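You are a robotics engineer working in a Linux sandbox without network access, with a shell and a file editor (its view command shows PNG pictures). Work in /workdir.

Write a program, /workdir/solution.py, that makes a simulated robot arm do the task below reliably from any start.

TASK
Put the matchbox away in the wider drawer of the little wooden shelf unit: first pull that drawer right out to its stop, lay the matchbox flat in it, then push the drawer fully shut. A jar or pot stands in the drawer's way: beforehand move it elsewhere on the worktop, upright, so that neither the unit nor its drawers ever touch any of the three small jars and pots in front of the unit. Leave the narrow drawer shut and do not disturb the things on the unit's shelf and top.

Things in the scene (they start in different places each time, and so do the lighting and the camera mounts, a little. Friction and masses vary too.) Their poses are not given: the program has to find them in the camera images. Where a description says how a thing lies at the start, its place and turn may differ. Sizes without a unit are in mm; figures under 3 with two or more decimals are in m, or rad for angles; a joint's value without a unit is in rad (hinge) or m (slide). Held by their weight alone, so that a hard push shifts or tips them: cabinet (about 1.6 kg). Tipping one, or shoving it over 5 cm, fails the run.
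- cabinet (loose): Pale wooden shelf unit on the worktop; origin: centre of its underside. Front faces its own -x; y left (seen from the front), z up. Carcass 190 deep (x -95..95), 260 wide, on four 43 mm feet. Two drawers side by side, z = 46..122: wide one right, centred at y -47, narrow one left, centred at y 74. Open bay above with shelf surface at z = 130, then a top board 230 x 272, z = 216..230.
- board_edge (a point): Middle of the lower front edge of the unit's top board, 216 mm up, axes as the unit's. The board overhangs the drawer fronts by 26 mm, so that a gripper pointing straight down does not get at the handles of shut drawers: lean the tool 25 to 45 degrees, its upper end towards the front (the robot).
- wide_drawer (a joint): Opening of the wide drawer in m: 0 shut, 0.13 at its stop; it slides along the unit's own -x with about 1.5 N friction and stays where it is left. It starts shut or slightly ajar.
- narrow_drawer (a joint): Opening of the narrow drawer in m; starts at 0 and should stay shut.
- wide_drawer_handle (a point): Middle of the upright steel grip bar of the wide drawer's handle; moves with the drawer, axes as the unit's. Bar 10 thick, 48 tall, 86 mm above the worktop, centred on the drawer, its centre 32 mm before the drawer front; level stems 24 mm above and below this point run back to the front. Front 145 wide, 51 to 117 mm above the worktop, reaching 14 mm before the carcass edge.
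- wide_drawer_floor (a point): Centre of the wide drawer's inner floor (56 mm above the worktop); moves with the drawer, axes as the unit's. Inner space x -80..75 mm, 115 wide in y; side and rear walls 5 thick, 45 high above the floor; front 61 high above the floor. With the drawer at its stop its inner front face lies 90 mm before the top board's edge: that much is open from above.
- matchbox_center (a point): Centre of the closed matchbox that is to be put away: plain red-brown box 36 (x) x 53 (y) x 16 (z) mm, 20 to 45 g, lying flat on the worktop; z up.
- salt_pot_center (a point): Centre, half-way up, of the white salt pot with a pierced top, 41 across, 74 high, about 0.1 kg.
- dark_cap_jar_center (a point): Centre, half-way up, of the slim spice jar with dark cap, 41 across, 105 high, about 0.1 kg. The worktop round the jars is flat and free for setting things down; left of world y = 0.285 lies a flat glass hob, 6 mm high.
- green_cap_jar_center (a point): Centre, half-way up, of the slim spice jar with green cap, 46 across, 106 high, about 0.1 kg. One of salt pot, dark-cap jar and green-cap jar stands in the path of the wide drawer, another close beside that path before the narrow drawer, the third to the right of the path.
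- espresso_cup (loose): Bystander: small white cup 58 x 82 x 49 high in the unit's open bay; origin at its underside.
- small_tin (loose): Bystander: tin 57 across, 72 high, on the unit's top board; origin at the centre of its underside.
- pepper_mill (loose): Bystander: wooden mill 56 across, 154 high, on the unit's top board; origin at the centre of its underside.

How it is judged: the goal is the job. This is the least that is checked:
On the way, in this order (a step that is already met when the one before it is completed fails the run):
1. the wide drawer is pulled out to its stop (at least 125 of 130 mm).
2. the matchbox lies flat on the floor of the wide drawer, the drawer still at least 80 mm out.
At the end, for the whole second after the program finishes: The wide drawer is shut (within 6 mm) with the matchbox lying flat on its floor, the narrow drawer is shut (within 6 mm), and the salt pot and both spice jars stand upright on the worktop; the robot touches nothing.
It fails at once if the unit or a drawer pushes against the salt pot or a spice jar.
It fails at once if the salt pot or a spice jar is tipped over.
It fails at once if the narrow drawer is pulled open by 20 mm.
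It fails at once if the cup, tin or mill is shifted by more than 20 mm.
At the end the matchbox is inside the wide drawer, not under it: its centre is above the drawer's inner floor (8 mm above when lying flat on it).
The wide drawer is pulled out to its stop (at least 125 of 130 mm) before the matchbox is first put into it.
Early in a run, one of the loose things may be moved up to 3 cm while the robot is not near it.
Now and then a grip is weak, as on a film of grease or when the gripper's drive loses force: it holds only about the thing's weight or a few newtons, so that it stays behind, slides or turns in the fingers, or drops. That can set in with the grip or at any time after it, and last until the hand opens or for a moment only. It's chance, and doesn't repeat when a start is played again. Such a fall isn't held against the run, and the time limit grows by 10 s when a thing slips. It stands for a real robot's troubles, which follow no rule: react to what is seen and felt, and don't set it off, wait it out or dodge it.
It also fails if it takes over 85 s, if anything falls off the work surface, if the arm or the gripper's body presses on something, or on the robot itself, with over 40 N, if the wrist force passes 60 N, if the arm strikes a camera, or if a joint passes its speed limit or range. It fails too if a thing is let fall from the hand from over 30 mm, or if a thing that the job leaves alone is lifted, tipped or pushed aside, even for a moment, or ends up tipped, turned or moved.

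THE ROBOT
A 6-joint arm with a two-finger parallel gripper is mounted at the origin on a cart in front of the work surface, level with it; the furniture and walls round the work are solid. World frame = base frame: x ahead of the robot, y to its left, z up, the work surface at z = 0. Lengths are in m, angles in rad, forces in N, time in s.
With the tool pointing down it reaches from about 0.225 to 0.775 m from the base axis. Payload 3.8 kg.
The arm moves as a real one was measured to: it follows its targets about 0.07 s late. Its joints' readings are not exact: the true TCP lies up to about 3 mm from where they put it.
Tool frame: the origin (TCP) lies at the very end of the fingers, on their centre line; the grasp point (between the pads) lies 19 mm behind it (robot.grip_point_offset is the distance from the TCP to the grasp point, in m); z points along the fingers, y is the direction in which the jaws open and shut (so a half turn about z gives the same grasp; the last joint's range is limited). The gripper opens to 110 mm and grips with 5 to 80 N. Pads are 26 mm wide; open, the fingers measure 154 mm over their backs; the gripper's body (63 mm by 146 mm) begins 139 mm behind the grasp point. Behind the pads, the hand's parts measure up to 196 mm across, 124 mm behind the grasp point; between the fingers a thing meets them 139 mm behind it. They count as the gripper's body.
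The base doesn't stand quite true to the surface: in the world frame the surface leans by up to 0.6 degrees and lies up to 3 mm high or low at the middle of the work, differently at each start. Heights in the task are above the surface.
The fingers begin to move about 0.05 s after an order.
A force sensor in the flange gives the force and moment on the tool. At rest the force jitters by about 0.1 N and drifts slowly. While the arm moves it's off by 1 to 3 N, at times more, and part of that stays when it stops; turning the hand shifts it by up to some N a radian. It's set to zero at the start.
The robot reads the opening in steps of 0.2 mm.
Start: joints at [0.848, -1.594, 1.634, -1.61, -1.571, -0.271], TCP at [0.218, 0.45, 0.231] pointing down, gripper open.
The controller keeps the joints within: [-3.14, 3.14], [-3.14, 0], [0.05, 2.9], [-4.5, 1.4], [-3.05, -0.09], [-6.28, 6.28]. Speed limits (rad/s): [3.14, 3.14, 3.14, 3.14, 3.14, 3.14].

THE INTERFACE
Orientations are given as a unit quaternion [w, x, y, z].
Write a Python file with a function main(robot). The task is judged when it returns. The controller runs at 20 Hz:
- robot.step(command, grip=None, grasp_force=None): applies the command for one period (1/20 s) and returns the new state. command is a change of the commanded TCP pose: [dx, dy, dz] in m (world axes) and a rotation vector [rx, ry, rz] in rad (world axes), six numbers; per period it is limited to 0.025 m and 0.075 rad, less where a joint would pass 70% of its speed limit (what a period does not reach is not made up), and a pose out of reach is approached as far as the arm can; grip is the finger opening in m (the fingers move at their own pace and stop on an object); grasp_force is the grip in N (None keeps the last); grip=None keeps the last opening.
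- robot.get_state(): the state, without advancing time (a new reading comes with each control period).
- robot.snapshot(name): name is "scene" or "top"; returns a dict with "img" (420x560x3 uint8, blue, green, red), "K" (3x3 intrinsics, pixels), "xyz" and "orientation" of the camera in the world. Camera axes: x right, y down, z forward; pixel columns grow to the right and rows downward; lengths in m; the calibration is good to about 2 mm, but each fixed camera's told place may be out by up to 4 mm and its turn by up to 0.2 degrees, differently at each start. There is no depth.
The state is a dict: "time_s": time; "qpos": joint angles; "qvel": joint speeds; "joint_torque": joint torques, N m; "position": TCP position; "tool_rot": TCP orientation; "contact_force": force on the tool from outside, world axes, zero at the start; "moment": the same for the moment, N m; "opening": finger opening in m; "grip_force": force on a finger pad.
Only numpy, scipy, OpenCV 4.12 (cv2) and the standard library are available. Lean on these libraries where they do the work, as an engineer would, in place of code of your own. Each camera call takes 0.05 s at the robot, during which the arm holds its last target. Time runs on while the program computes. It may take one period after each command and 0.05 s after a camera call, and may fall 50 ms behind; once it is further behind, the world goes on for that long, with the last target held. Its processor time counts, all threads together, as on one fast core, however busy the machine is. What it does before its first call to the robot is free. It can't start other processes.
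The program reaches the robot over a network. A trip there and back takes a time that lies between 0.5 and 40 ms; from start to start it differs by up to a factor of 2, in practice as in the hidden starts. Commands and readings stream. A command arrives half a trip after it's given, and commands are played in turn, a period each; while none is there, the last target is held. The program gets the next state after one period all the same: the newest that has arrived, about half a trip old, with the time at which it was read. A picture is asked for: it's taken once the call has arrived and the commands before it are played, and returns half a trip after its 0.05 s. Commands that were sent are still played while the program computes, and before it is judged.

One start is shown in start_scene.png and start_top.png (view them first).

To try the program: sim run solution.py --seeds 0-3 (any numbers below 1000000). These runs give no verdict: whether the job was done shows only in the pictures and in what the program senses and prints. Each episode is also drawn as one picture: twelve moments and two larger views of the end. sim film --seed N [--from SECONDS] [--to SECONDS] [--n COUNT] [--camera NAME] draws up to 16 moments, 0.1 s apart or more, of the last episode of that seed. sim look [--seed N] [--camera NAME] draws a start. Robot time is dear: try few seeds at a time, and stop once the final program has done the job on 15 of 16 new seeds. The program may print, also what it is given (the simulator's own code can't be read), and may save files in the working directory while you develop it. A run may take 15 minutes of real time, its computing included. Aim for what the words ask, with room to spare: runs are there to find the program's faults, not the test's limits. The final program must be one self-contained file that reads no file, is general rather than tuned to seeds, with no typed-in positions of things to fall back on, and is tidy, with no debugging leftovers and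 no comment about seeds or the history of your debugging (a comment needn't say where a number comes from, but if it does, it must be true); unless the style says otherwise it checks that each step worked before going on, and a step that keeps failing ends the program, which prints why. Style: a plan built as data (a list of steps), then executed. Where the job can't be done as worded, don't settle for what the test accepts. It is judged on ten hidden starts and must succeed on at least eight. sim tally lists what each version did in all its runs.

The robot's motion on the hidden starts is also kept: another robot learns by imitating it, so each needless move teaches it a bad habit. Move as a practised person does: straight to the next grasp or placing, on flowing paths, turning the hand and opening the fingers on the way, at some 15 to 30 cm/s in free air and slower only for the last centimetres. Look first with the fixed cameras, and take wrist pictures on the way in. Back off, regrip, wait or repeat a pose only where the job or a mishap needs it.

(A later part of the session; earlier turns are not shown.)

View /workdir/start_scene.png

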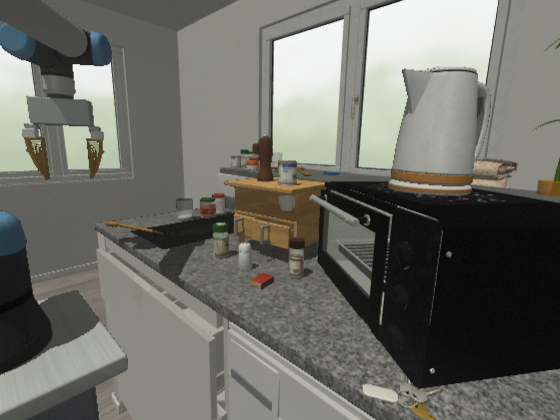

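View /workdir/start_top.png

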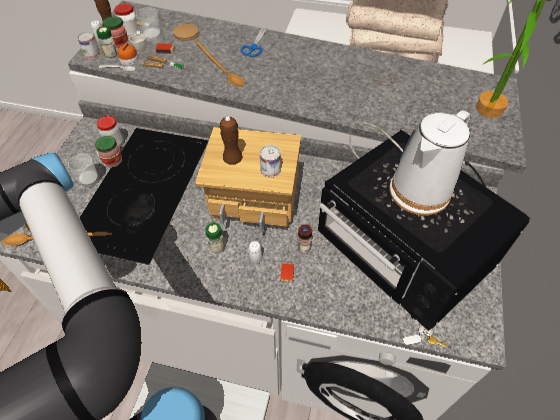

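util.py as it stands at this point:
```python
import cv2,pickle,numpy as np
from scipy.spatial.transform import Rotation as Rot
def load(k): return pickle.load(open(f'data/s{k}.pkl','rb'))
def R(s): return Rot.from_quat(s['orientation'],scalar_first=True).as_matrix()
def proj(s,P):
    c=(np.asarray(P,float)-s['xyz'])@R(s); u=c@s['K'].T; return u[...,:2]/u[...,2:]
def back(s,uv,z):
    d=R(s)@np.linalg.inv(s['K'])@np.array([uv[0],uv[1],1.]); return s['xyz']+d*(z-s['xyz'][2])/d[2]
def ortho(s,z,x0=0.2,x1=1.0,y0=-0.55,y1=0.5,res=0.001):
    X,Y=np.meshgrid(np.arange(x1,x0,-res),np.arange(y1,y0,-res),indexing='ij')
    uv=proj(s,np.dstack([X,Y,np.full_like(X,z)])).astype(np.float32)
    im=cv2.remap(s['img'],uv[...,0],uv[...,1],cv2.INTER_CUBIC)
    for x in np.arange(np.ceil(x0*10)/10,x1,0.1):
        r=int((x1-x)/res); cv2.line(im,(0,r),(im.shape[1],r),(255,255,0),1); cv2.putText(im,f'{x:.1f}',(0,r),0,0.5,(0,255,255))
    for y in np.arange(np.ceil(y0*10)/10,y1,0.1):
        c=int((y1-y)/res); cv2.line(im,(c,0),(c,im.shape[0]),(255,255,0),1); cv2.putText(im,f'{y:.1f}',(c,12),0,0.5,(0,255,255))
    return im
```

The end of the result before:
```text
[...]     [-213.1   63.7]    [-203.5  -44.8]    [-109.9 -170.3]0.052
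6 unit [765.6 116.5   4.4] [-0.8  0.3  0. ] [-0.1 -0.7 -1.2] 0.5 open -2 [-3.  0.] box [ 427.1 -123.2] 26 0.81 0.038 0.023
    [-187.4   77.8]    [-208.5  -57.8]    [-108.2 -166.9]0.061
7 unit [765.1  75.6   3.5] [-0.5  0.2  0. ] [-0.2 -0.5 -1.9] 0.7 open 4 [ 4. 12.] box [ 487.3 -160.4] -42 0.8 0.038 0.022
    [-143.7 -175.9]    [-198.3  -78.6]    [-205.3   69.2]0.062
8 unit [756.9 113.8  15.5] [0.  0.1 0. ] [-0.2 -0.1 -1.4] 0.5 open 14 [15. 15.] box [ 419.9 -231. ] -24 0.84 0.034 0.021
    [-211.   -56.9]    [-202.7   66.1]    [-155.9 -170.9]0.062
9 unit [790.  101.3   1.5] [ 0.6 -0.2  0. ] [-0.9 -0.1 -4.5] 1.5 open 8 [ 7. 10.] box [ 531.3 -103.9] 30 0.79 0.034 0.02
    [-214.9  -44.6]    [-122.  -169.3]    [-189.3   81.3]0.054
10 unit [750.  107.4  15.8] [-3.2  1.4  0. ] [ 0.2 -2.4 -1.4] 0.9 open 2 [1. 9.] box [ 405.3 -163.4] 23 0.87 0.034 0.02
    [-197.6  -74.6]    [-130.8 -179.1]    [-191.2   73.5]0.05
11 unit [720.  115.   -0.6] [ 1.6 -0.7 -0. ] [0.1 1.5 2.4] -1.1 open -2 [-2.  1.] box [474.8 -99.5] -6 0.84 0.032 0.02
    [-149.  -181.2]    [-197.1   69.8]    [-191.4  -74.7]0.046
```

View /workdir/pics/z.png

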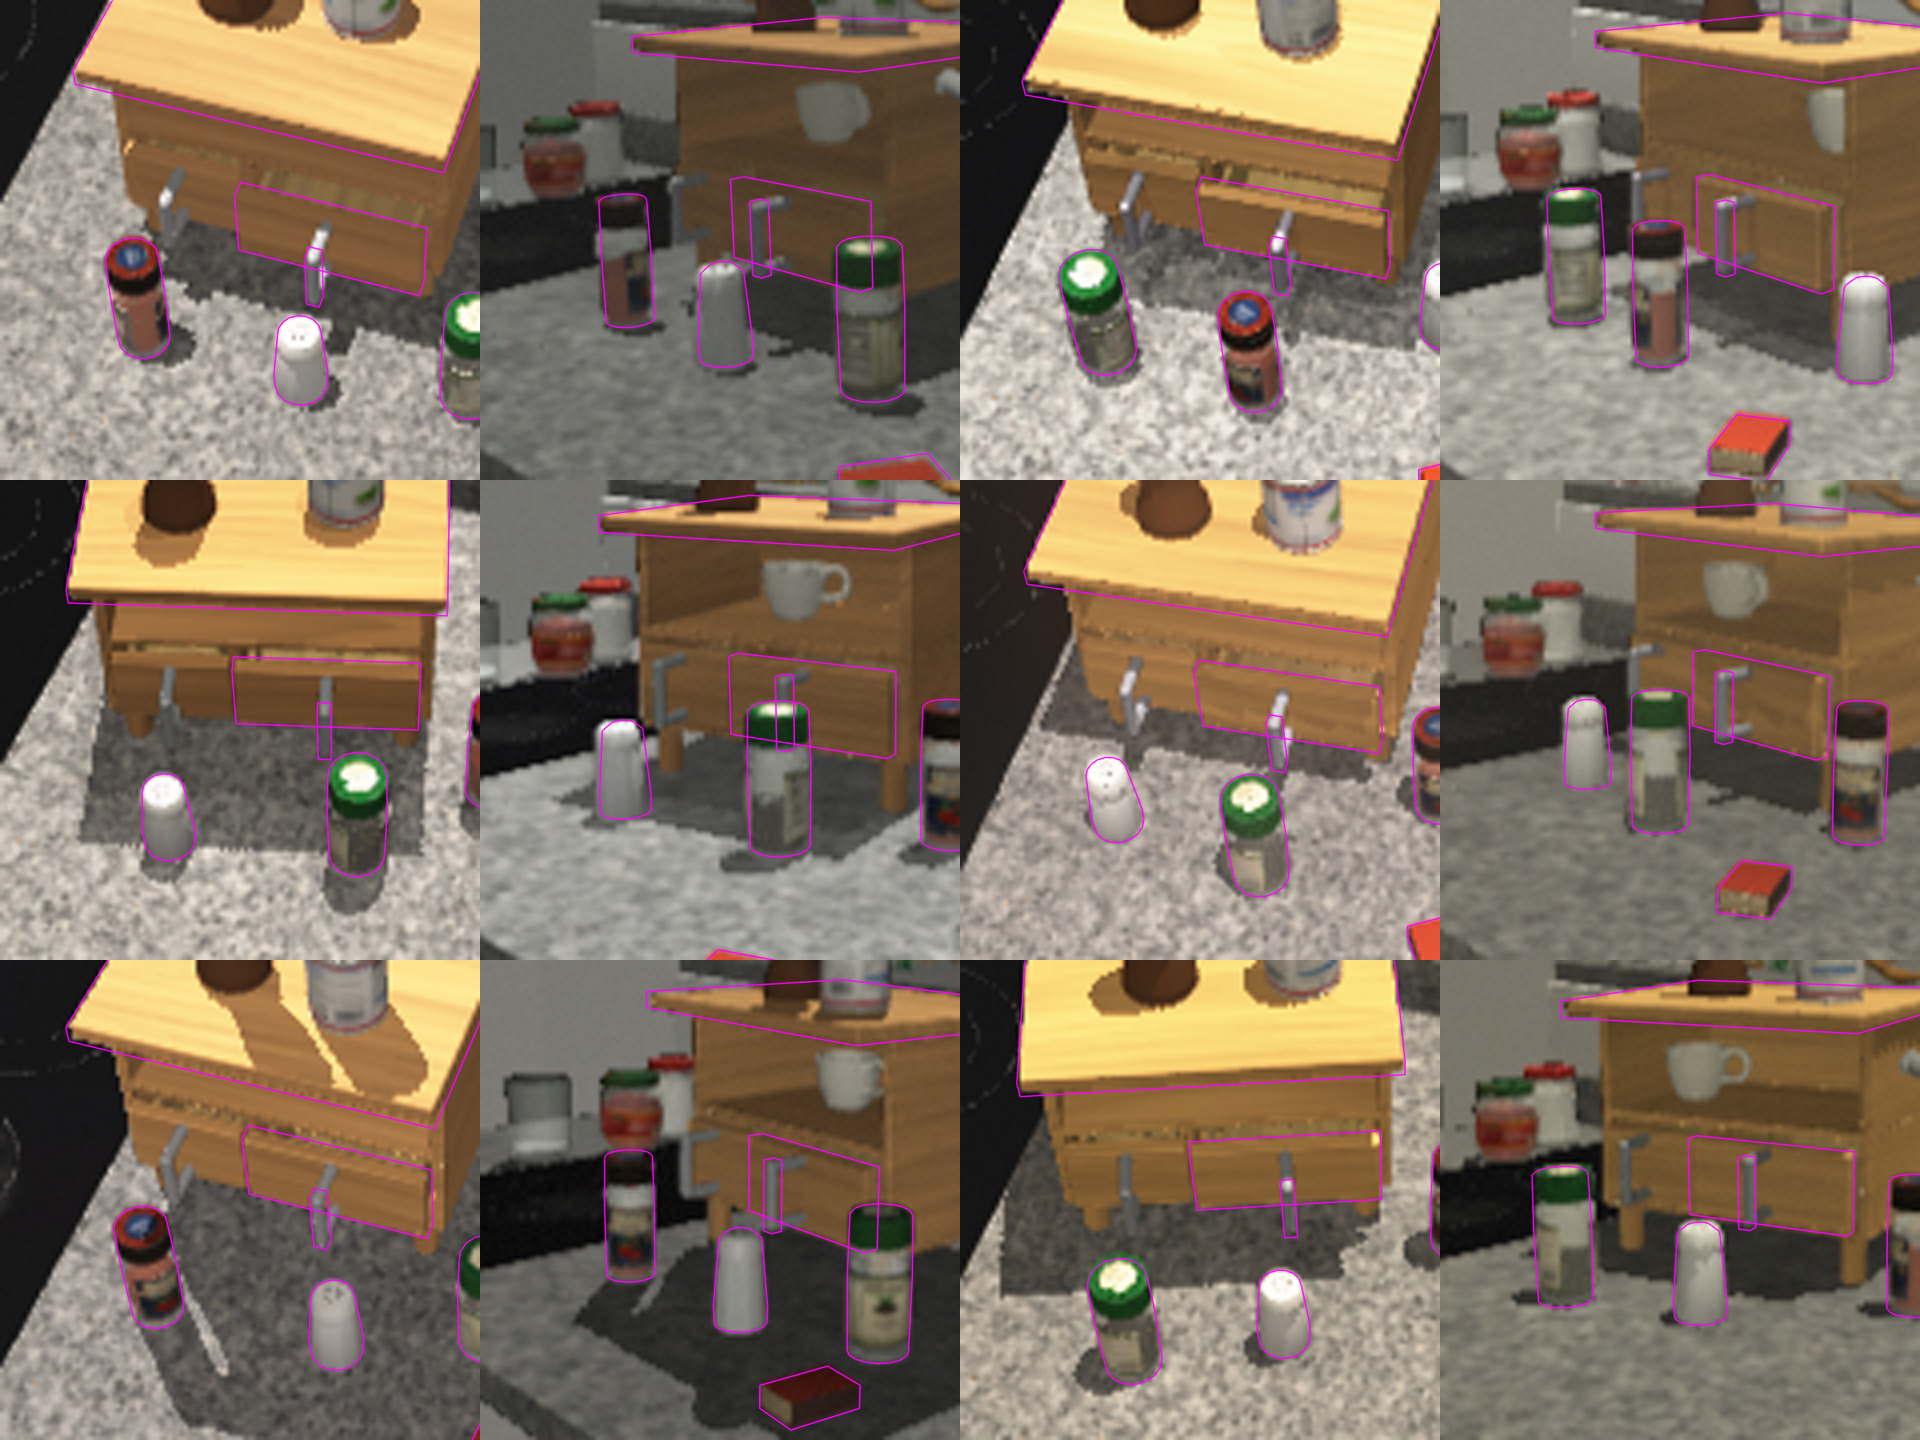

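```bash
cd /workdir; cat > p_mot.py <<'E'


# ---------------------------------------------------------------- moving
# A hand pose is (x, y, z, yaw, lean, gap): the fingers' end, the heading towards which
# the fingers lean, how far they lean from straight down, and the opening of the jaws.

PERIOD = 0.05
FAST, ACCELERATION = 0.28, 0.9
CREEP = 0.02
POSE_SCALE = np.array([1.0, 1.0, 1.0, 0.22, 0.22, 0.0])
PAD_HALF_WIDTH = 0.013
ARM_LINKS = ((0.1625, 0.0, np.pi / 2), (0.0, -0.425, 0.0), (0.0, -0.3922, 0.0),
             (0.1333, 0.0, np.pi / 2), (0.0997, 0.0, -np.pi / 2), (0.0996, 0.0, 0.0))


def attitude(poses):
    poses = np.asarray(poses)
    return Rotation.from_euler("ZY", np.stack([poses[..., 3], np.pi - poses[..., 4]], -1))


def shifted(pose, offset, gap=None):
    return np.r_[pose[:3] + offset, pose[3:5], pose[5] if gap is None else gap]


def hand_points(poses):
    """Points on the fingers, body and wrist for each of the hand poses."""
    behind = np.linspace(0.0, 0.145, 12)
    thickness = np.interp(behind, (0.0, 0.04, 0.1), (0.008, 0.022, 0.043))
    width = np.interp(behind, (0.09, 0.11), (PAD_HALF_WIDTH, 0.02))
    fingers = np.array([(x * w, side * y * t, -d, side) for d, t, w in zip(behind, thickness, width)
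                        for x, y, side in product((-1, 1), (0, 1), (-1, 1))])
    body = grid((-0.032, 0.032), np.linspace(-0.073, 0.073, 9), (-0.158, -0.182, -0.206, -0.23), (0,))
    wrist = [(0.04 * np.cos(a), 0.04 * np.sin(a), z, 0) for a in np.arange(8) * np.pi / 4 for z in (-0.26, -0.3)]
    points = np.vstack([fingers, body, wrist])
    poses = np.atleast_2d(poses)
    spread = points[:, :3] + poses[:, None, 5:] / 2 * points[:, 3:] * (0, 1, 0)
    return poses[:, None, :3] + spread @ attitude(poses).as_matrix().transpose(0, 2, 1)


def rounded(waypoints, blend):
    """Closely spaced poses along the waypoints, with the corners rounded off.

    Also returns the index of the leg that each pose belongs to.
    """
    waypoints = np.asarray(waypoints, float)
    legs = np.diff(waypoints, axis=0)
    lengths = np.maximum(np.linalg.norm(legs * POSE_SCALE, axis=1), 1e-6)
    room = lengths * [1.0 if i in (0, len(legs) - 1) else 0.5 for i in range(len(legs))]
    cuts = np.r_[0, np.minimum(blend, room[:-1]), 0], np.r_[0, np.minimum(blend, room[1:]), 0]
    poses, owners = [waypoints[:1]], [[0]]
    for i, (leg, length) in enumerate(zip(legs, lengths)):
        start, end = cuts[1][i] / length, 1 - cuts[0][i + 1] / length
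        t = np.linspace(start, end, 2 + int((end - start) * length / 0.001))[1:, None]
        poses.append(waypoints[i] + t * leg)
        owners.append(np.full(len(t), i))
        if i + 1 < len(legs):
            a, corner = poses[-1][-1], waypoints[i + 1]
            b = corner + legs[i + 1] * cuts[1][i + 1] / lengths[i + 1]
            t = np.linspace(0, 1, 41)[1:, None]
            poses.append((1 - t) ** 2 * a + 2 * t * (1 - t) * corner + t ** 2 * b)
            owners.append(i + (t[:, 0] > 0.5))
    poses, owners = np.vstack(poses), np.concatenate(owners)
    distinct = np.r_[True, np.linalg.norm(np.diff(poses, axis=0) * POSE_SCALE, axis=1) > 1e-7]
    return poses[distinct], owners[distinct]


def timed(poses, limits):
    """One pose per control period, from rest to rest, within speed limits and ACCELERATION."""
    if len(poses) < 3:
        return poses[-1:]
    steps = np.diff(poses, axis=0) * POSE_SCALE
    lengths = np.linalg.norm(steps, axis=1)
    bend = np.linalg.norm(np.diff(steps / lengths[:, None], axis=0), axis=1) * 2 / (lengths[1:] + lengths[:-1])
    squared = np.r_[0, np.minimum(limits[1:-1] ** 2, 1.5 * ACCELERATION / (bend + 1e-6)), 0]
    gain = 2 * ACCELERATION * np.r_[0, np.cumsum(lengths)]
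    squared = np.minimum.accumulate(squared - gain) + gain
    squared = np.minimum.accumulate((squared + gain)[::-1])[::-1] - gain
    speeds = np.sqrt(np.maximum(squared, 1e-8))
    times = np.r_[0, np.cumsum(2 * lengths / (speeds[1:] + speeds[:-1]))]
    ticks = np.linspace(0, times[-1], 1 + int(np.ceil(times[-1] / PERIOD)))[1:]
    return np.column_stack([np.interp(ticks, times, column) for column in poses.T])


class Arm:
    """Streams hand poses to the robot and keeps its recent readings."""

    def __init__(self, robot):
        self.robot = robot
        self.state = robot.get_state()
        rotation = Rotation.from_quat(self.state["tool_rot"], scalar_first=True).as_matrix()
        yaw = np.arctan2(-rotation[0, 1], rotation[1, 1])
        self.pose = np.r_[self.state["position"], yaw, 0.0, self.state["opening"]]
        self.forces = [np.array(self.state["contact_force"])]
        self.grip_force = 20.0

    @property
    def position(self):
        return np.array(self.state["position"])

    @property
    def gap(self):
        return self.state["opening"]

    def force(self, count=1):
        return np.mean(self.forces[-count:], axis=0)

    def send(self, pose):
        spin = (attitude(pose) * attitude(self.pose).inv()).as_rotvec()
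        self.state = self.robot.step(np.r_[pose[:3] - self.pose[:3], spin],
                                     grip=float(pose[5]), grasp_force=self.grip_force)
        self.pose = np.array(pose)
        self.forces.append(np.array(self.state["contact_force"]))

    def follow(self, waypoints, speeds=FAST, blend=0.05, until=None):
        """Move through the waypoints; returns True if `until` ended the move early."""
        poses, legs = rounded([self.pose, *waypoints], blend)
        for pose in timed(poses, np.broadcast_to(speeds, len(waypoints))[legs]):
            self.send(pose)
            if until is not None and until():
                return True
        return False

    def grasp(self, force):
        """Close the jaws until they stop; returns the width of what they hold."""
        self.grip_force = force
        for tick in range(30):
            before = self.gap
            self.send(shifted(self.pose, 0.0, gap=0.0))
            if tick > 2 and abs(self.gap - before) < 0.0005:
                break
        return self.gap

    def release(self, gap):
        """Start to open the jaws."""
        self.send(shifted(self.pose, 0.0, gap=gap))

    def await_open(self):
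        for _ in range(20):
            if self.gap > self.pose[5] - 0.004:
                return
            self.send(self.pose)
        raise StepFailed("the fingers do not open")

    def rods(self):
        """The robot's shape as rods (end, end, radius)."""
        frame, joints, axes = np.diag([-1.0, -1.0, 1.0, 1.0]), [], []
        for angle, (d, a, twist) in zip(self.state["qpos"], ARM_LINKS):
            link = np.eye(4)
            link[:3, :3] = Rotation.from_euler("ZX", (angle, twist)).as_matrix()
            link[:3, 3] = a * np.cos(angle), a * np.sin(angle), d
            frame = frame @ link
            joints.append(frame[:3, 3])
            axes.append(frame[:3, 2])
        _, jaw, ahead = Rotation.from_quat(self.state["tool_rot"], scalar_first=True).as_matrix().T
        tip, body = self.position, self.position - 0.193 * ahead
        rods = [(joints[0] + 0.138 * axes[0], joints[1] + 0.138 * axes[0], 0.06),
                (joints[1], joints[1] + 0.17 * axes[0], 0.065),
                (joints[1], joints[2], 0.045),
                (joints[2] - 0.02 * axes[2], joints[3], 0.047),
                (joints[3] - 0.02 * axes[3], joints[4], 0.047),
                (joints[4] - 0.02 * axes[4], joints[5], 0.047),
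                (body - 0.045 * jaw, body + 0.045 * jaw, 0.048)]
        for side in (-jaw, jaw):
            root = tip + side * (self.gap / 2 + 0.018)
            rods += [(root - 0.15 * ahead, root - 0.07 * ahead, 0.024),
                     (root - 0.06 * ahead, root - 0.012 * side - 0.008 * ahead, 0.015)]
        return rods


class Touch:
    """Feels for a force against a slow straight move that ends at a pose.

    The sensor's offset is taken anew all the time until the last stretch begins.
    """

    def __init__(self, arm, end, direction, stretch, limit):
        self.arm, self.end, self.direction = arm, end[:3], np.asarray(direction, float)
        self.stretch, self.limit = stretch, limit
        self.offset = arm.force(2)

    def __call__(self):
        if np.linalg.norm(self.end - self.arm.position) > self.stretch:
            self.offset = self.arm.force(2)
        return (self.offset - self.arm.force()) @ self.direction > self.limit
E
cat > p_plan.py <<'E'


# ---------------------------------------------------------------- the scene

def box_distance(points, box):
    low, high = np.array(box).T
    return np.linalg.norm(np.maximum(np.maximum(low - points, points - high), 0.0), axis=-1)


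def rod_distance(points, a, b):
    share = np.clip((points - a) @ (b - a) / ((b - a) @ (b - a)), 0.0, 1.0)
    return np.linalg.norm(points - a - share[..., None] * (b - a), axis=-1)


def on_worktop(spots, margin=0.0):
    x, y = np.moveaxis(spots, -1, 0)[:2]
    return ((WORKTOP_X[0] + margin < x) & (x < WORKTOP_X[1])
            & (WORKTOP_Y[0] + margin < y) & (y < WORKTOP_Y[1] - margin))


@dataclass
class Scene:
    """Where the things are, as last seen or felt."""
    unit: np.ndarray = None
    opening: float = 0.0
    jars: dict = field(default_factory=dict)
    box: np.ndarray = None
    box_in_drawer: bool = False
    level: float = 0.0
    corrections: dict = field(default_factory=lambda: {"top": 0.0, "scene": 0.0})

    @property
    def inward(self):
        """The direction in which the drawer shuts."""
        return turn(self.unit[2])[:, 0]

    def at_unit(self, x, y, z):
        return to_world(self.unit, (x, y, z + self.level))

    def local(self, spots):
        return to_local(self.unit, np.insert(spots, 2, 0.0, axis=-1))

    def beside_path(self, spots):
        """Distance of spots from the ground that the wide drawer and its handle sweep."""
        front = ((DRAWER_FRONT[0][0] - TRAVEL, CARCASS[0][0]), DRAWER_FRONT[1], (0, 0))
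        handle = ((HANDLE_X - TRAVEL - 0.03, HANDLE_X), (DRAWER_Y - 0.025, DRAWER_Y + 0.025), (0, 0))
        return np.minimum(*(box_distance(self.local(spots), part) for part in (front, handle)))

    def blocker(self):
        """The jar that stands in the drawer's way, or None."""
        room = {kind: self.beside_path(spot) - kind.radius for kind, spot in self.jars.items()}
        kind = min(room, key=room.get)
        return kind if room[kind] < 0.004 else None

    def clearance(self, points, but=None):
        """Least distance of the points from the unit, the oven and the jars."""
        points = points.reshape(-1, 3) - (0, 0, self.level)
        local = to_local(self.unit, points)
        (x0, x1), (y0, y1), _ = DRAWER_BODY
        walls = [((x0, x1), (y, y + 0.005), DRAWER_BODY[2]) for y in (y0, y1 - 0.005)]
        parts = [CARCASS, (BOARD_X, BOARD_Y, BOARD_Z), ((-0.11, 0.095), BOARD_Y, (0.23, 0.39)),
                 ((HANDLE_X - 0.005, -0.095), (0.069, 0.079), (0.057, 0.115)),
                 *(pulled(part, self.opening) for part in (DRAWER_FRONT, *walls))]
        distances = [box_distance(local, part).min() for part in parts]
        distances.append(rod_distance(points, *OVEN_HANDLE).min() - 0.01)
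        low = points[points[:, 2] < OVEN_HEIGHT + 0.02, :2]
        distances.append(rod_distance(low, *OVEN_FRONT).min(initial=1.0))
        for kind, spot in self.jars.items():
            if kind is not but:
                aside = np.linalg.norm(points[:, :2] - spot, axis=1) - kind.radius
                distances.append(np.hypot(np.maximum(aside, 0), np.maximum(points[:, 2] - kind.height, 0)).min())
        return min(distances)


# ---------------------------------------------------------------- the steps

JAR_LEAN, HANDLE_LEAN = np.radians(20), np.radians(28)
JAR_GRIP_DEPTH, JAR_LIFT = 0.026, 0.036
HANDLE_GAP, BOX_GAP = 0.040, 0.058
OVER_THINGS = 0.145
UP = np.array([0.0, 0.0, 1.0])


class Job:
    def __init__(self, robot):
        self.robot, self.arm, self.scene = robot, Arm(robot), Scene()
        self.jar = None
        self.held_width = 0.0
        self.stop_pose = None

    # Looking

    def views(self):
        views = [View(self.robot.snapshot(name), self.scene.corrections[name]) for name in ("top", "scene")]
        self.arm.state = self.robot.get_state()
        rods = self.arm.rods()
        for view in views:
            view.mask_out(rods)
        return views

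    def survey(self):
        """Find everything, with the arm out of the way."""
        scene = self.scene
        top, side = self.views()
        unit = find_unit(top, scene.unit)
        if unit is None:
            raise StepFailed("the shelf unit is not to be seen")
        if scene.unit is None:
            scene.corrections, scene.level = reconcile(top, side, unit)
            top.origin += scene.corrections["top"]
            side.origin += scene.corrections["scene"]
            unit += scene.corrections["top"]
        scene.unit = unit
        scene.opening = find_opening((top, side), unit, np.arange(0.0, TRAVEL + 0.001, 0.002))
        spots = grid(np.arange(*WORKTOP_X, 0.005), np.arange(*WORKTOP_Y, 0.005))
        spots = spots[box_distance(scene.local(spots), (*CARCASS[:2], (0, 0))) > 0.015]
        for kind in JARS:
            spot = find_jar(top, side, kind, spots)
            if spot is not None:
                scene.jars[kind] = spot
            elif kind not in scene.jars or top.hides(jar_surface(kind, scene.jars[kind])) < 0.1:
                raise StepFailed(f"the {kind.name} is not to be seen standing on the worktop")
        self.locate_box(top)

    def locate_box(self, top):
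        scene = self.scene
        inside = (*pulled(DRAWER_BODY, scene.opening)[:2], (0, 0))
        box = find_box(top, FLOOR_Z, lambda spot: box_distance(scene.local(spot), inside) == 0)
        scene.box_in_drawer = box is not None
        if box is None:
            box = find_box(top, 0.0, on_worktop)
        if box is None:
            raise StepFailed("the matchbox is not to be seen lying flat")
        scene.box = box

    def glance(self, drawer=False):
        """Bring up to date whatever the arm does not hide."""
        scene = self.scene
        top, side = self.views()
        board = to_world(scene.unit, grid(np.linspace(*BOARD_X, 6), np.linspace(*BOARD_Y, 6), BOARD_Z[1:]))
        if top.hides(board) < 0.15:
            unit = find_unit(top, scene.unit)
            if unit is None:
                raise StepFailed("the shelf unit is no longer to be seen")
            scene.unit = unit
        if drawer:
            scene.opening = find_opening((top, side), scene.unit, np.arange(0.0, 0.041, 0.002))
        for kind, spot in scene.jars.items():
            if top.hides(jar_surface(kind, spot)) < 0.1:
                spot = find_jar(top, side, kind, spot + grid(*[np.arange(-0.04, 0.041, 0.004)] * 2))
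                if spot is None:
                    raise StepFailed(f"the {kind.name} is no longer to be seen")
                scene.jars[kind] = spot
        if not scene.box_in_drawer and top.hides(to_world(scene.box, grid((-0.03, 0, 0.03), (-0.03, 0, 0.03), (0.01,)))) < 0.1:
            self.locate_box(top)

    # Shared moves

    def arc(self, goal, approach=UP, but=None):
        """Waypoints and corner radius of a clear path up, over the things and down to a pose."""
        start, scene = self.arm.pose, self.scene
        ends = scene.clearance(hand_points([np.r_[start[:5], goal[5] if start[5] == 0 else start[5]], goal]), but)
        best = None
        for height, blend in product((OVER_THINGS, OVER_THINGS + 0.03), (0.09, 0.06, 0.035)):
            height += scene.level
            waypoints = [shifted(goal, approach * max(height - goal[2], 0.0) / approach[2]), goal]
            if start[2] < height - 0.005:
                waypoints.insert(0, shifted(start, UP * (height - start[2])))
            poses = rounded([start, *waypoints], blend)[0][::8]
            if start[5] == 0:
                poses[:, 5] = self.held_width
            room = scene.clearance(hand_points(poses), but)
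            if best is None or room > best[0]:
                best = room, waypoints, blend
            if room > min(0.018, ends - 0.003):
                break
        if best[0] < min(0.003, ends):
            raise StepFailed("there is no clear way for the hand")
        return best[1:]

    def dropped(self):
        return self.arm.gap < self.held_width - 0.008

    def lower(self, waypoints, speeds, blend, stretch, limit):
        """Follow waypoints of which the last leg is a slow descent; True if it met something."""
        touch = Touch(self.arm, waypoints[-1], -UP, stretch, limit)
        return self.arm.follow(waypoints, speeds, blend, until=lambda: touch() or self.dropped())

    def step_aside(self):
        """After a mishap: let go, and take the hand up and out of the cameras' way."""
        arm, scene = self.arm, self.scene
        if scene.unit is None:
            return
        arm.release(max(arm.gap + 0.012, 0.03))
        arm.await_open()
        lookout = np.r_[scene.at_unit(-0.28, 0.17, 0.18), scene.unit[2], HANDLE_LEAN, arm.pose[5]]
        arm.follow([shifted(arm.pose, UP * max(0.18 - arm.pose[2], 0.01)), lookout], blend=0.04)

    # Clearing the drawer's path

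    def jar_pose(self, kind, spot, gap):
        scene = self.scene
        tip = np.r_[spot, kind.height - JAR_GRIP_DEPTH + scene.level] + 0.003 * scene.inward
        return np.r_[tip, scene.unit[2], JAR_LEAN, gap]

    def approach_jar(self):
        """Come in from the left, where the cameras can check once more that nothing has moved."""
        scene, kind = self.scene, self.scene.blocker()
        near = self.jar_pose(kind, scene.jars[kind], 0.08)
        near[:3] += turn(scene.unit[2]) @ (-0.04, 0.12, 0.0)
        near[2] = 0.16
        if self.scene.local(self.arm.pose[:2])[1] > 0.3:
            self.arm.follow([near])
            self.glance()

    def grasp_jar(self):
        arm, scene = self.arm, self.scene
        kind = self.jar = scene.blocker()
        goal = self.jar_pose(kind, scene.jars[kind], 2 * kind.radius + 0.03)
        waypoints, blend = self.arc(goal)
        arm.follow(waypoints, [FAST] * (len(waypoints) - 1) + [0.15], blend)
        self.held_width = arm.grasp(20.0)
        if not 0.025 < self.held_width < 2 * kind.radius + 0.006:
            raise StepFailed(f"the fingers missed the {kind.name}")

    def parking_route(self):
        """The shortest clear way, just above the worktop, to a free spot for the jar in hand."""
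        arm, scene, kind = self.arm, self.scene, self.jar
        here = scene.jars[kind]
        spots = here + grid(*[np.arange(-0.3, 0.3, 0.01)] * 2)
        free = on_worktop(spots, 0.045) & (scene.beside_path(spots) > kind.radius + 0.028)
        free &= (scene.local(spots)[:, 0] < -0.19) & (np.linalg.norm(spots - scene.box[:2], axis=1) > 0.15)
        free &= scene.local(spots)[:, 1] > DRAWER_Y
        for other, spot in scene.jars.items():
            if other is not kind:
                free &= np.linalg.norm(spots - spot, axis=1) > 0.085
        lifted = shifted(arm.pose, JAR_LIFT * UP - 0.004 * scene.inward)
        routes = []
        for spot in spots[free]:
            above = shifted(arm.pose, np.r_[spot - here, JAR_LIFT])
            depth = (here - spot) @ scene.inward[:2]
            routes.append([lifted, above])
            routes += [[lifted, shifted(lifted, -back * scene.inward), above] for back in (max(depth, 0.1),)]
        routes.sort(key=lambda route: np.linalg.norm(np.diff(route, axis=0), axis=1).sum())
        others = np.array([spot for other, spot in scene.jars.items() if other is not kind])
        grip = np.r_[here, 0.0] - arm.pose[:3] * (1, 1, 0)
        for route in routes:
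            centres = np.array(route)[:, :2] + grip[:2]
            if min(rod_distance(others, a, b).min() for a, b in zip(centres, centres[1:])) < 0.072:
                continue
            poses = np.vstack([rounded(route, 0.04)[0][::15], shifted(route[-1], -JAR_LIFT * UP)])
            poses[:, 5] = self.held_width
            poses[-1, 5] += 0.024
            if scene.clearance(hand_points(poses), but=kind) > 0.015:
                return route, centres[-1]
        raise StepFailed(f"there is no free spot for the {kind.name}")

    def park_jar(self):
        arm, scene, kind = self.arm, self.scene, self.jar
        route, spot = self.parking_route()
        slow, end = shifted(route[-1], -0.006 * UP), shifted(route[-1], -(JAR_LIFT + 0.006) * UP)
        blend = [0.01, 0.04, 0.006, 0.002] if len(route) == 3 else [0.01, 0.006, 0.002]
        landed = self.lower([*route, slow, end], [0.12] + [0.17] * (len(route) - 1) + [0.04, 0.035],
                            blend, JAR_LIFT, 2.5)
        if self.dropped():
            raise StepFailed(f"the {kind.name} slipped from the fingers")
        if not landed:
            raise StepFailed(f"the {kind.name} did not meet the worktop")
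        arm.pose_back = None
        arm.send(np.r_[arm.pose[:2], arm.position[2], arm.pose[3:5], self.held_width + 0.024])
        scene.jars[kind] = spot
        self.glance(drawer=True)
        arm.await_open()

    # The drawer

    def grasp_handle(self):
        arm, scene = self.arm, self.scene
        if scene.blocker() is not None:
            raise StepFailed(f"the {scene.blocker().name} stands in the drawer's way")
        goal = np.r_[scene.at_unit(HANDLE_X - scene.opening, DRAWER_Y, HANDLE_Z), scene.unit[2], HANDLE_LEAN, HANDLE_GAP]
        ahead = attitude(goal).apply(UP)
        goal[:3] += (self.robot.grip_point_offset - 0.004) * ahead
        waypoints, blend = self.arc(goal, -ahead)
        arm.follow(waypoints, [FAST] * (len(waypoints) - 1) + [0.15], blend)
        across = turn(scene.unit[2])[:, 1]
        arm.grip_force = 25.0
        offset = None
        for gap in np.arange(0.030, 0.003, -0.003):
            offset = arm.force() if gap > 0.026 else offset
            push = (arm.force() - offset) @ across
            give = np.clip(0.0004 * (push - np.clip(push, -1, 1)), -0.0015, 0.0015)
            arm.send(shifted(arm.pose, give * across, gap))
        self.held_width = arm.grasp(25.0)
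        if not 0.004 < self.held_width < 0.016:
            raise StepFailed("the fingers missed the handle")

    def pull_drawer(self):
        arm, scene = self.arm, self.scene
        start, left = arm.pose, TRAVEL - scene.opening
        slow, end = (shifted(start, -scene.inward * max(d, 0.0005)) for d in (left - 0.010, left + 0.012))
        touch = Touch(arm, end, -scene.inward, 0.019, 4.0)
        stopped = arm.follow([slow, end], [0.15, CREEP], 0.001, until=lambda: touch() or arm.gap < 0.003)
        pulled_by = (start[:3] - arm.position) @ scene.inward
        if not stopped or arm.gap < 0.003 or pulled_by < left - 0.008:
            raise StepFailed("the drawer did not come to its stop")
        scene.opening = TRAVEL
        self.stop_pose = np.r_[arm.position, arm.pose[3:5], HANDLE_GAP]
        arm.send(self.stop_pose)
        self.glance()
        arm.await_open()

    # The matchbox

    def box_grasp(self):
        """Grasp across the matchbox's width, leaning as far as the things round it demand."""
        scene = self.scene
        best = None
        for yaw, lean in product(wrap(scene.box[2], np.pi) + np.array([0, -np.pi, np.pi]), np.radians((20, 26, 32, 38))):
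            if abs(yaw) < np.radians(105):
                tip = to_world((*scene.box[:2], yaw), (0.004, 0.0, scene.level + PAD_HALF_WIDTH * np.sin(lean)))
                pose = np.r_[tip, yaw, lean, BOX_GAP]
                room = scene.clearance(hand_points([shifted(pose, z * UP) for z in (0.0, 0.025, 0.05, 0.075)]))
                merit = min(room, 0.02) - 0.005 * lean - 0.001 * abs(yaw)
                if room > 0.003 and (best is None or merit > best[0]):
                    best = merit, pose
        if best is None:
            raise StepFailed("the hand has no room to take the matchbox")
        return best[1]

    def grasp_box(self):
        arm = self.arm
        goal = self.box_grasp()
        waypoints, blend = self.arc(shifted(goal, 0.012 * UP))
        end = shifted(goal, 0.001 * UP)
        touch = Touch(arm, end, -UP, 0.008, 2.5)
        if arm.follow([*waypoints, end], [FAST] * len(waypoints) + [0.03],
                      [blend] * (len(waypoints) - 1) + [0.002], until=touch):
            arm.send(np.r_[arm.pose[:2], arm.position[2] + 0.0015, arm.pose[3:]])
        self.held_width = arm.grasp(20.0)
        if abs(self.held_width - BOX_WIDTH) > 0.006:
            raise StepFailed("the fingers missed the matchbox")

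    def stow_box(self):
        arm, scene = self.arm, self.scene
        lean = arm.pose[4]
        depth = max(0.058, 0.061 * np.tan(lean) + 0.028)
        tip = scene.at_unit(DRAWER_BODY[0][0] - scene.opening + depth, DRAWER_Y, FLOOR_Z)
        tip[2] += arm.pose[2] - scene.level
        goal = np.r_[tip, scene.unit[2], lean, 0.0]
        waypoints, blend = self.arc(shifted(goal, 0.010 * UP))
        landed = self.lower([*waypoints, shifted(goal, -0.008 * UP)], [FAST] * (len(waypoints) - 1) + [0.15, 0.025],
                            [blend] * (len(waypoints) - 1) + [0.002], 0.015, 2.5)
        if self.dropped():
            raise StepFailed("the matchbox slipped from the fingers")
        if not landed:
            raise StepFailed("the matchbox did not meet the drawer's floor")
        arm.send(np.r_[arm.pose[:2], arm.position[2], arm.pose[3:5], self.held_width + 0.012])
        arm.await_open()
        scene.box_in_drawer = True

    def shut_drawer(self):
        """Push on the drawer's front with a fingertip on either side of the handle."""
        arm, scene = self.arm, self.scene

        def touching(opening):
            x = DRAWER_FRONT[0][0] - opening - PAD_HALF_WIDTH * np.cos(HANDLE_LEAN)
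            return np.r_[scene.at_unit(x, DRAWER_Y, HANDLE_Z + 0.004), scene.unit[2], HANDLE_LEAN, HANDLE_GAP]

        waypoints, blend = self.arc(touching(scene.opening + 0.022))
        end = touching(-0.012)
        touch = Touch(arm, end, scene.inward, 0.020, 4.0)
        stopped = arm.follow([*waypoints, touching(scene.opening - 0.006), touching(0.011), end],
                             [FAST] * len(waypoints) + [0.06, 0.15, CREEP],
                             [blend] * (len(waypoints) - 1) + [0.012, 0.002, 0.002], until=touch)
        if not stopped:
            raise StepFailed("the drawer did not meet its stop")
        arm.send(np.r_[arm.position, arm.pose[3:]])
        arm.follow([shifted(arm.pose, -0.05 * scene.inward + 0.02 * UP), shifted(arm.pose, -0.11 * scene.inward + 0.05 * UP)])
        self.glance(drawer=True)
        if scene.opening > 0.006:
            raise StepFailed("the drawer is not shut")


# ---------------------------------------------------------------- the plan

@dataclass(frozen=True)
class Step:
    name: str
    action: callable
    needed: callable = lambda scene: True
    retry_from: str = None


def path_blocked(scene):
    return scene.blocker() is not None


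def box_outside(scene):
    return not scene.box_in_drawer


PLAN = [
    Step("approach the jar", Job.approach_jar, path_blocked),
    Step("grasp the jar", Job.grasp_jar, path_blocked),
    Step("set the jar aside", Job.park_jar, path_blocked, retry_from="grasp the jar"),
    Step("grasp the handle", Job.grasp_handle, retry_from="grasp the jar"),
    Step("pull the drawer out", Job.pull_drawer, retry_from="grasp the handle"),
    Step("grasp the matchbox", Job.grasp_box, box_outside),
    Step("lay the matchbox in the drawer", Job.stow_box, box_outside, retry_from="grasp the matchbox"),
    Step("push the drawer shut", Job.shut_drawer),
]
TRIES = 3


def main(robot):
    job = Job(robot)
    names = [step.name for step in PLAN]
    failures = dict.fromkeys(names, 0)
    index = 0
    try:
        job.survey()
        while index < len(PLAN):
            step = PLAN[index]
            try:
                if step.needed(job.scene):
                    step.action(job)
                index += 1
            except StepFailed as reason:
                failures[step.name] += 1
                print(f"'{step.name}' failed: {reason}")
                job.step_aside()
                if failures[step.name] == TRIES:
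                    raise StepFailed(f"'{step.name}' failed {TRIES} times") from reason
                job.survey()
                index = names.index(step.retry_from or step.name)
    except StepFailed as reason:
        print(f"Giving up: {reason}")
        return
    print("The matchbox is put away.")
E
cat > p_dev.py <<'E'

# ---- development harness
import pickle as _p, os as _os, time as _t, traceback as _tb
_main=main
def main(robot):
    log=[];shots=[];ev=[]
    class W:
        grip_point_offset=robot.grip_point_offset
        def get_state(s): return robot.get_state()
        def snapshot(s,n):
            r=robot.snapshot(n); shots.append((n,r,robot.get_state())); return r
        def step(s,c,grip=None,grasp_force=None):
            st=robot.step(c,grip=grip,grasp_force=grasp_force); log.append((st,np.array(c),grip)); return st
    def show(job):
        s=job.scene
        if s.unit is None: return ''
        f=lambda a:' '.join('%.0f'%v for v in a)
        return 'unit %s %.1f op %.0f | %s | box %s gap %.1f'%(f(s.unit[:2]*1e3),s.unit[2]*57.3,s.opening*1e3,', '.join(f(v*1e3) for v in s.jars.values()),f(s.box*(1e3,1e3,57.3)) if s.box is not None else None,job.arm.gap*1e3)
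    def wrapa(name,fn):
        def g(job):
            try: return fn(job)
            finally:
                t=job.arm.state['time_s']; ev.append((t,name)); print('%5.2f %-14s'%(t,name[:14]),show(job))
        return g
    orig=list(PLAN); osurvey=Job.survey
    PLAN[:]=[Step(s.name,wrapa(s.action.__name__,s.action),s.needed,s.retry_from) for s in orig]
    Job.survey=wrapa('survey',osurvey)
    try: _main(W())
    except Exception: print(_tb.format_exc())
    finally:
        _os.makedirs('logs',exist_ok=True); k=len(_os.listdir('logs'))
        _p.dump((log,shots,ev),open(f'logs/{k}.pkl','wb')); print('log',k)
E
cat > build.sh <<'E'
cat p_head.py p_vis.py p_mot.py p_plan.py > solution.py; cat solution.py p_dev.py > dev.py
E
sh build.sh
cat > fake.py <<'E'
# kinematic stand-in: catches coding errors and prints joint margins without using robot time
import sys,numpy as np,kin
from util import load
kin.RT=-kin.RT;kin.RT[2,2]=1
exec(open('solution.py').read())
for k in range(12):
    d=load(k)
    class F:
        grip_point_offset=.0189
        def __init__(s):
            s.p=np.array([.2182846,.449829,.23110136]);s.R=Rotation.from_quat([0,-5.30767589e-01,8.47517414e-01,0],scalar_first=True);s.q=kin.q0.copy();s.o=.11;s.t=0;s.f=np.zeros(3);s.Q=[];s.w=0;s.mx=0
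        def get_state(s): return dict(time_s=s.t,qpos=kin.q0,position=s.p.copy(),tool_rot=s.R.as_quat(scalar_first=True),contact_force=s.f.copy(),opening=s.o,grip_force=10)
        def snapshot(s,n): return d[n]
        def step(s,c,grip=None,grasp_force=None):
            s.p=s.p+c[:3];s.R=Rotation.from_rotvec(c[3:])*s.R;s.o=max(grip,s.w) ;s.t+=.05;s.mx=max(s.mx,np.linalg.norm(c[3:]))
            s.q,_=kin.ik(s.p,s.R.as_matrix(),s.q);s.Q.append(s.q);return s.get_state()
    r=F();job=Job(r);job.views=lambda:[View(d[n],job.scene.corrections[n]) for n in('top','scene')];job.survey();job.glance=lambda drawer=False:None
    Touch.__call__=lambda s:np.linalg.norm(s.end-s.arm.position)<.007
    out=[]
    for st,w in zip(PLAN,(0,.04,.04,.01,.01,.036,.036,0)):
        r.w=w;t=r.t
        try: st.action(job)
        except StepFailed as e: print('  FAIL',st.name,e)
        out.append(round(r.t-t,1))
        if 'aside' in st.name: park=job.scene.local(job.scene.jars[job.jar])[:2].round(3),job.scene.jars[job.jar].round(3)
        if st.name=='grasp the matchbox': g=(job.arm.pose[3:5]*57.3).round()
    Q=np.array(r.Q);self_=min(min(kin.sd(x[i],x[j]) for j in(3,4,5) for i in(0,1)) for x in map(kin.rods,Q[::3]))
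    print(k,out,park,g,'qv',(abs(np.diff(Q,axis=0)).max()/.05).round(2),'rot',round(r.mx,3),'q3',Q[:,2].max().round(2),'self',round(self_,3))
E
python3 fake.py
```

```text
  FAIL push the drawer shut the drawer is not shut
0 [2.2, 1.4, 2.2, 2.1, 1.7, 2.2, 2.5, 4.0] (array([-0.286,  0.04 ]), array([0.469, 0.084])) [-29.  20.] qv 0.96 rot 0.031 q3 2.48 self 0.094
  FAIL push the drawer shut the drawer is not shut
1 [2.1, 1.3, 2.2, 2.0, 1.7, 2.0, 2.3, 4.0] (array([-0.291,  0.03 ]), array([0.411, 0.123])) [-1. 20.] qv 1.06 rot 0.034 q3 2.58 self 0.061
  FAIL push the drawer shut the drawer is not shut
2 [2.2, 1.3, 2.2, 2.0, 1.8, 2.0, 2.4, 4.0] (array([-0.295,  0.033]), array([0.442, 0.032])) [36. 38.] qv 1.44 rot 0.03 q3 2.46 self 0.101
  FAIL push the drawer shut the drawer is not shut
3 [2.1, 1.4, 2.1, 2.1, 1.8, 2.3, 2.8, 4.0] (array([-0.301,  0.027]), array([0.491, 0.05 ])) [-10.  20.] qv 0.94 rot 0.025 q3 2.35 self 0.133
  FAIL push the drawer shut the drawer is not shut
4 [2.1, 1.3, 2.1, 2.0, 1.8, 1.9, 2.3, 4.0] (array([-0.287,  0.042]), array([0.474, 0.122])) [30. 20.] qv 1.44 rot 0.038 q3 2.46 self 0.1
  FAIL push the drawer shut the drawer is not shut
5 [2.0, 1.3, 2.1, 2.0, 1.7, 2.1, 2.5, 4.0] (array([-0.296,  0.027]), array([0.44 , 0.111])) [-36.  20.] qv 1.0 rot 0.045 q3 2.5 self 0.089
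  FAIL push the drawer shut the drawer is not shut
6 [2.1, 1.3, 2.2, 2.0, 1.8, 2.0, 2.5, 4.0] (array([-0.292,  0.029]), array([0.472, 0.123])) [26. 20.] qv 1.37 rot 0.032 q3 2.44 self 0.106
  FAIL push the drawer shut the drawer is not shut
7 [2.2, 1.3, 2.3, 2.0, 1.8, 2.1, 2.5, 4.0] (array([-0.292,  0.027]), array([0.472, 0.085])) [-42.  20.] qv 0.97 rot 0.045 q3 2.45 self 0.104
  FAIL push the drawer shut the drawer is not shut
8 [2.1, 1.3, 2.2, 2.0, 1.7, 2.3, 2.8, 4.0] (array([-0.289,  0.037]), array([0.469, 0.073])) [-24.  20.] qv 0.99 rot 0.034 q3 2.44 self 0.108
  FAIL push the drawer shut the drawer is not shut
9 [2.1, 1.3, 2.1, 2.0, 1.8, 1.9, 2.3, 4.0] (array([-0.293,  0.037]), array([0.496, 0.131])) [30. 20.] qv 1.36 rot 0.037 q3 2.39 self 0.122
  FAIL push the drawer shut the drawer is not shut
10 [2.2, 1.3, 2.3, 2.0, 1.8, 1.9, 2.5, 4.0] (array([-0.291,  0.035]), array([0.46 , 0.062])) [23. 20.] qv 1.2 rot 0.025 q3 2.42 self 0.112
  FAIL push the drawer shut the drawer is not shut
11 [2.1, 1.4, 2.3, 2.1, 1.8, 1.9, 2.2, 4.0] (array([-0.293,  0.034]), array([0.428, 0.152])) [-6. 20.] qv 1.03 rot 0.034 q3 2.54 self 0.074
```

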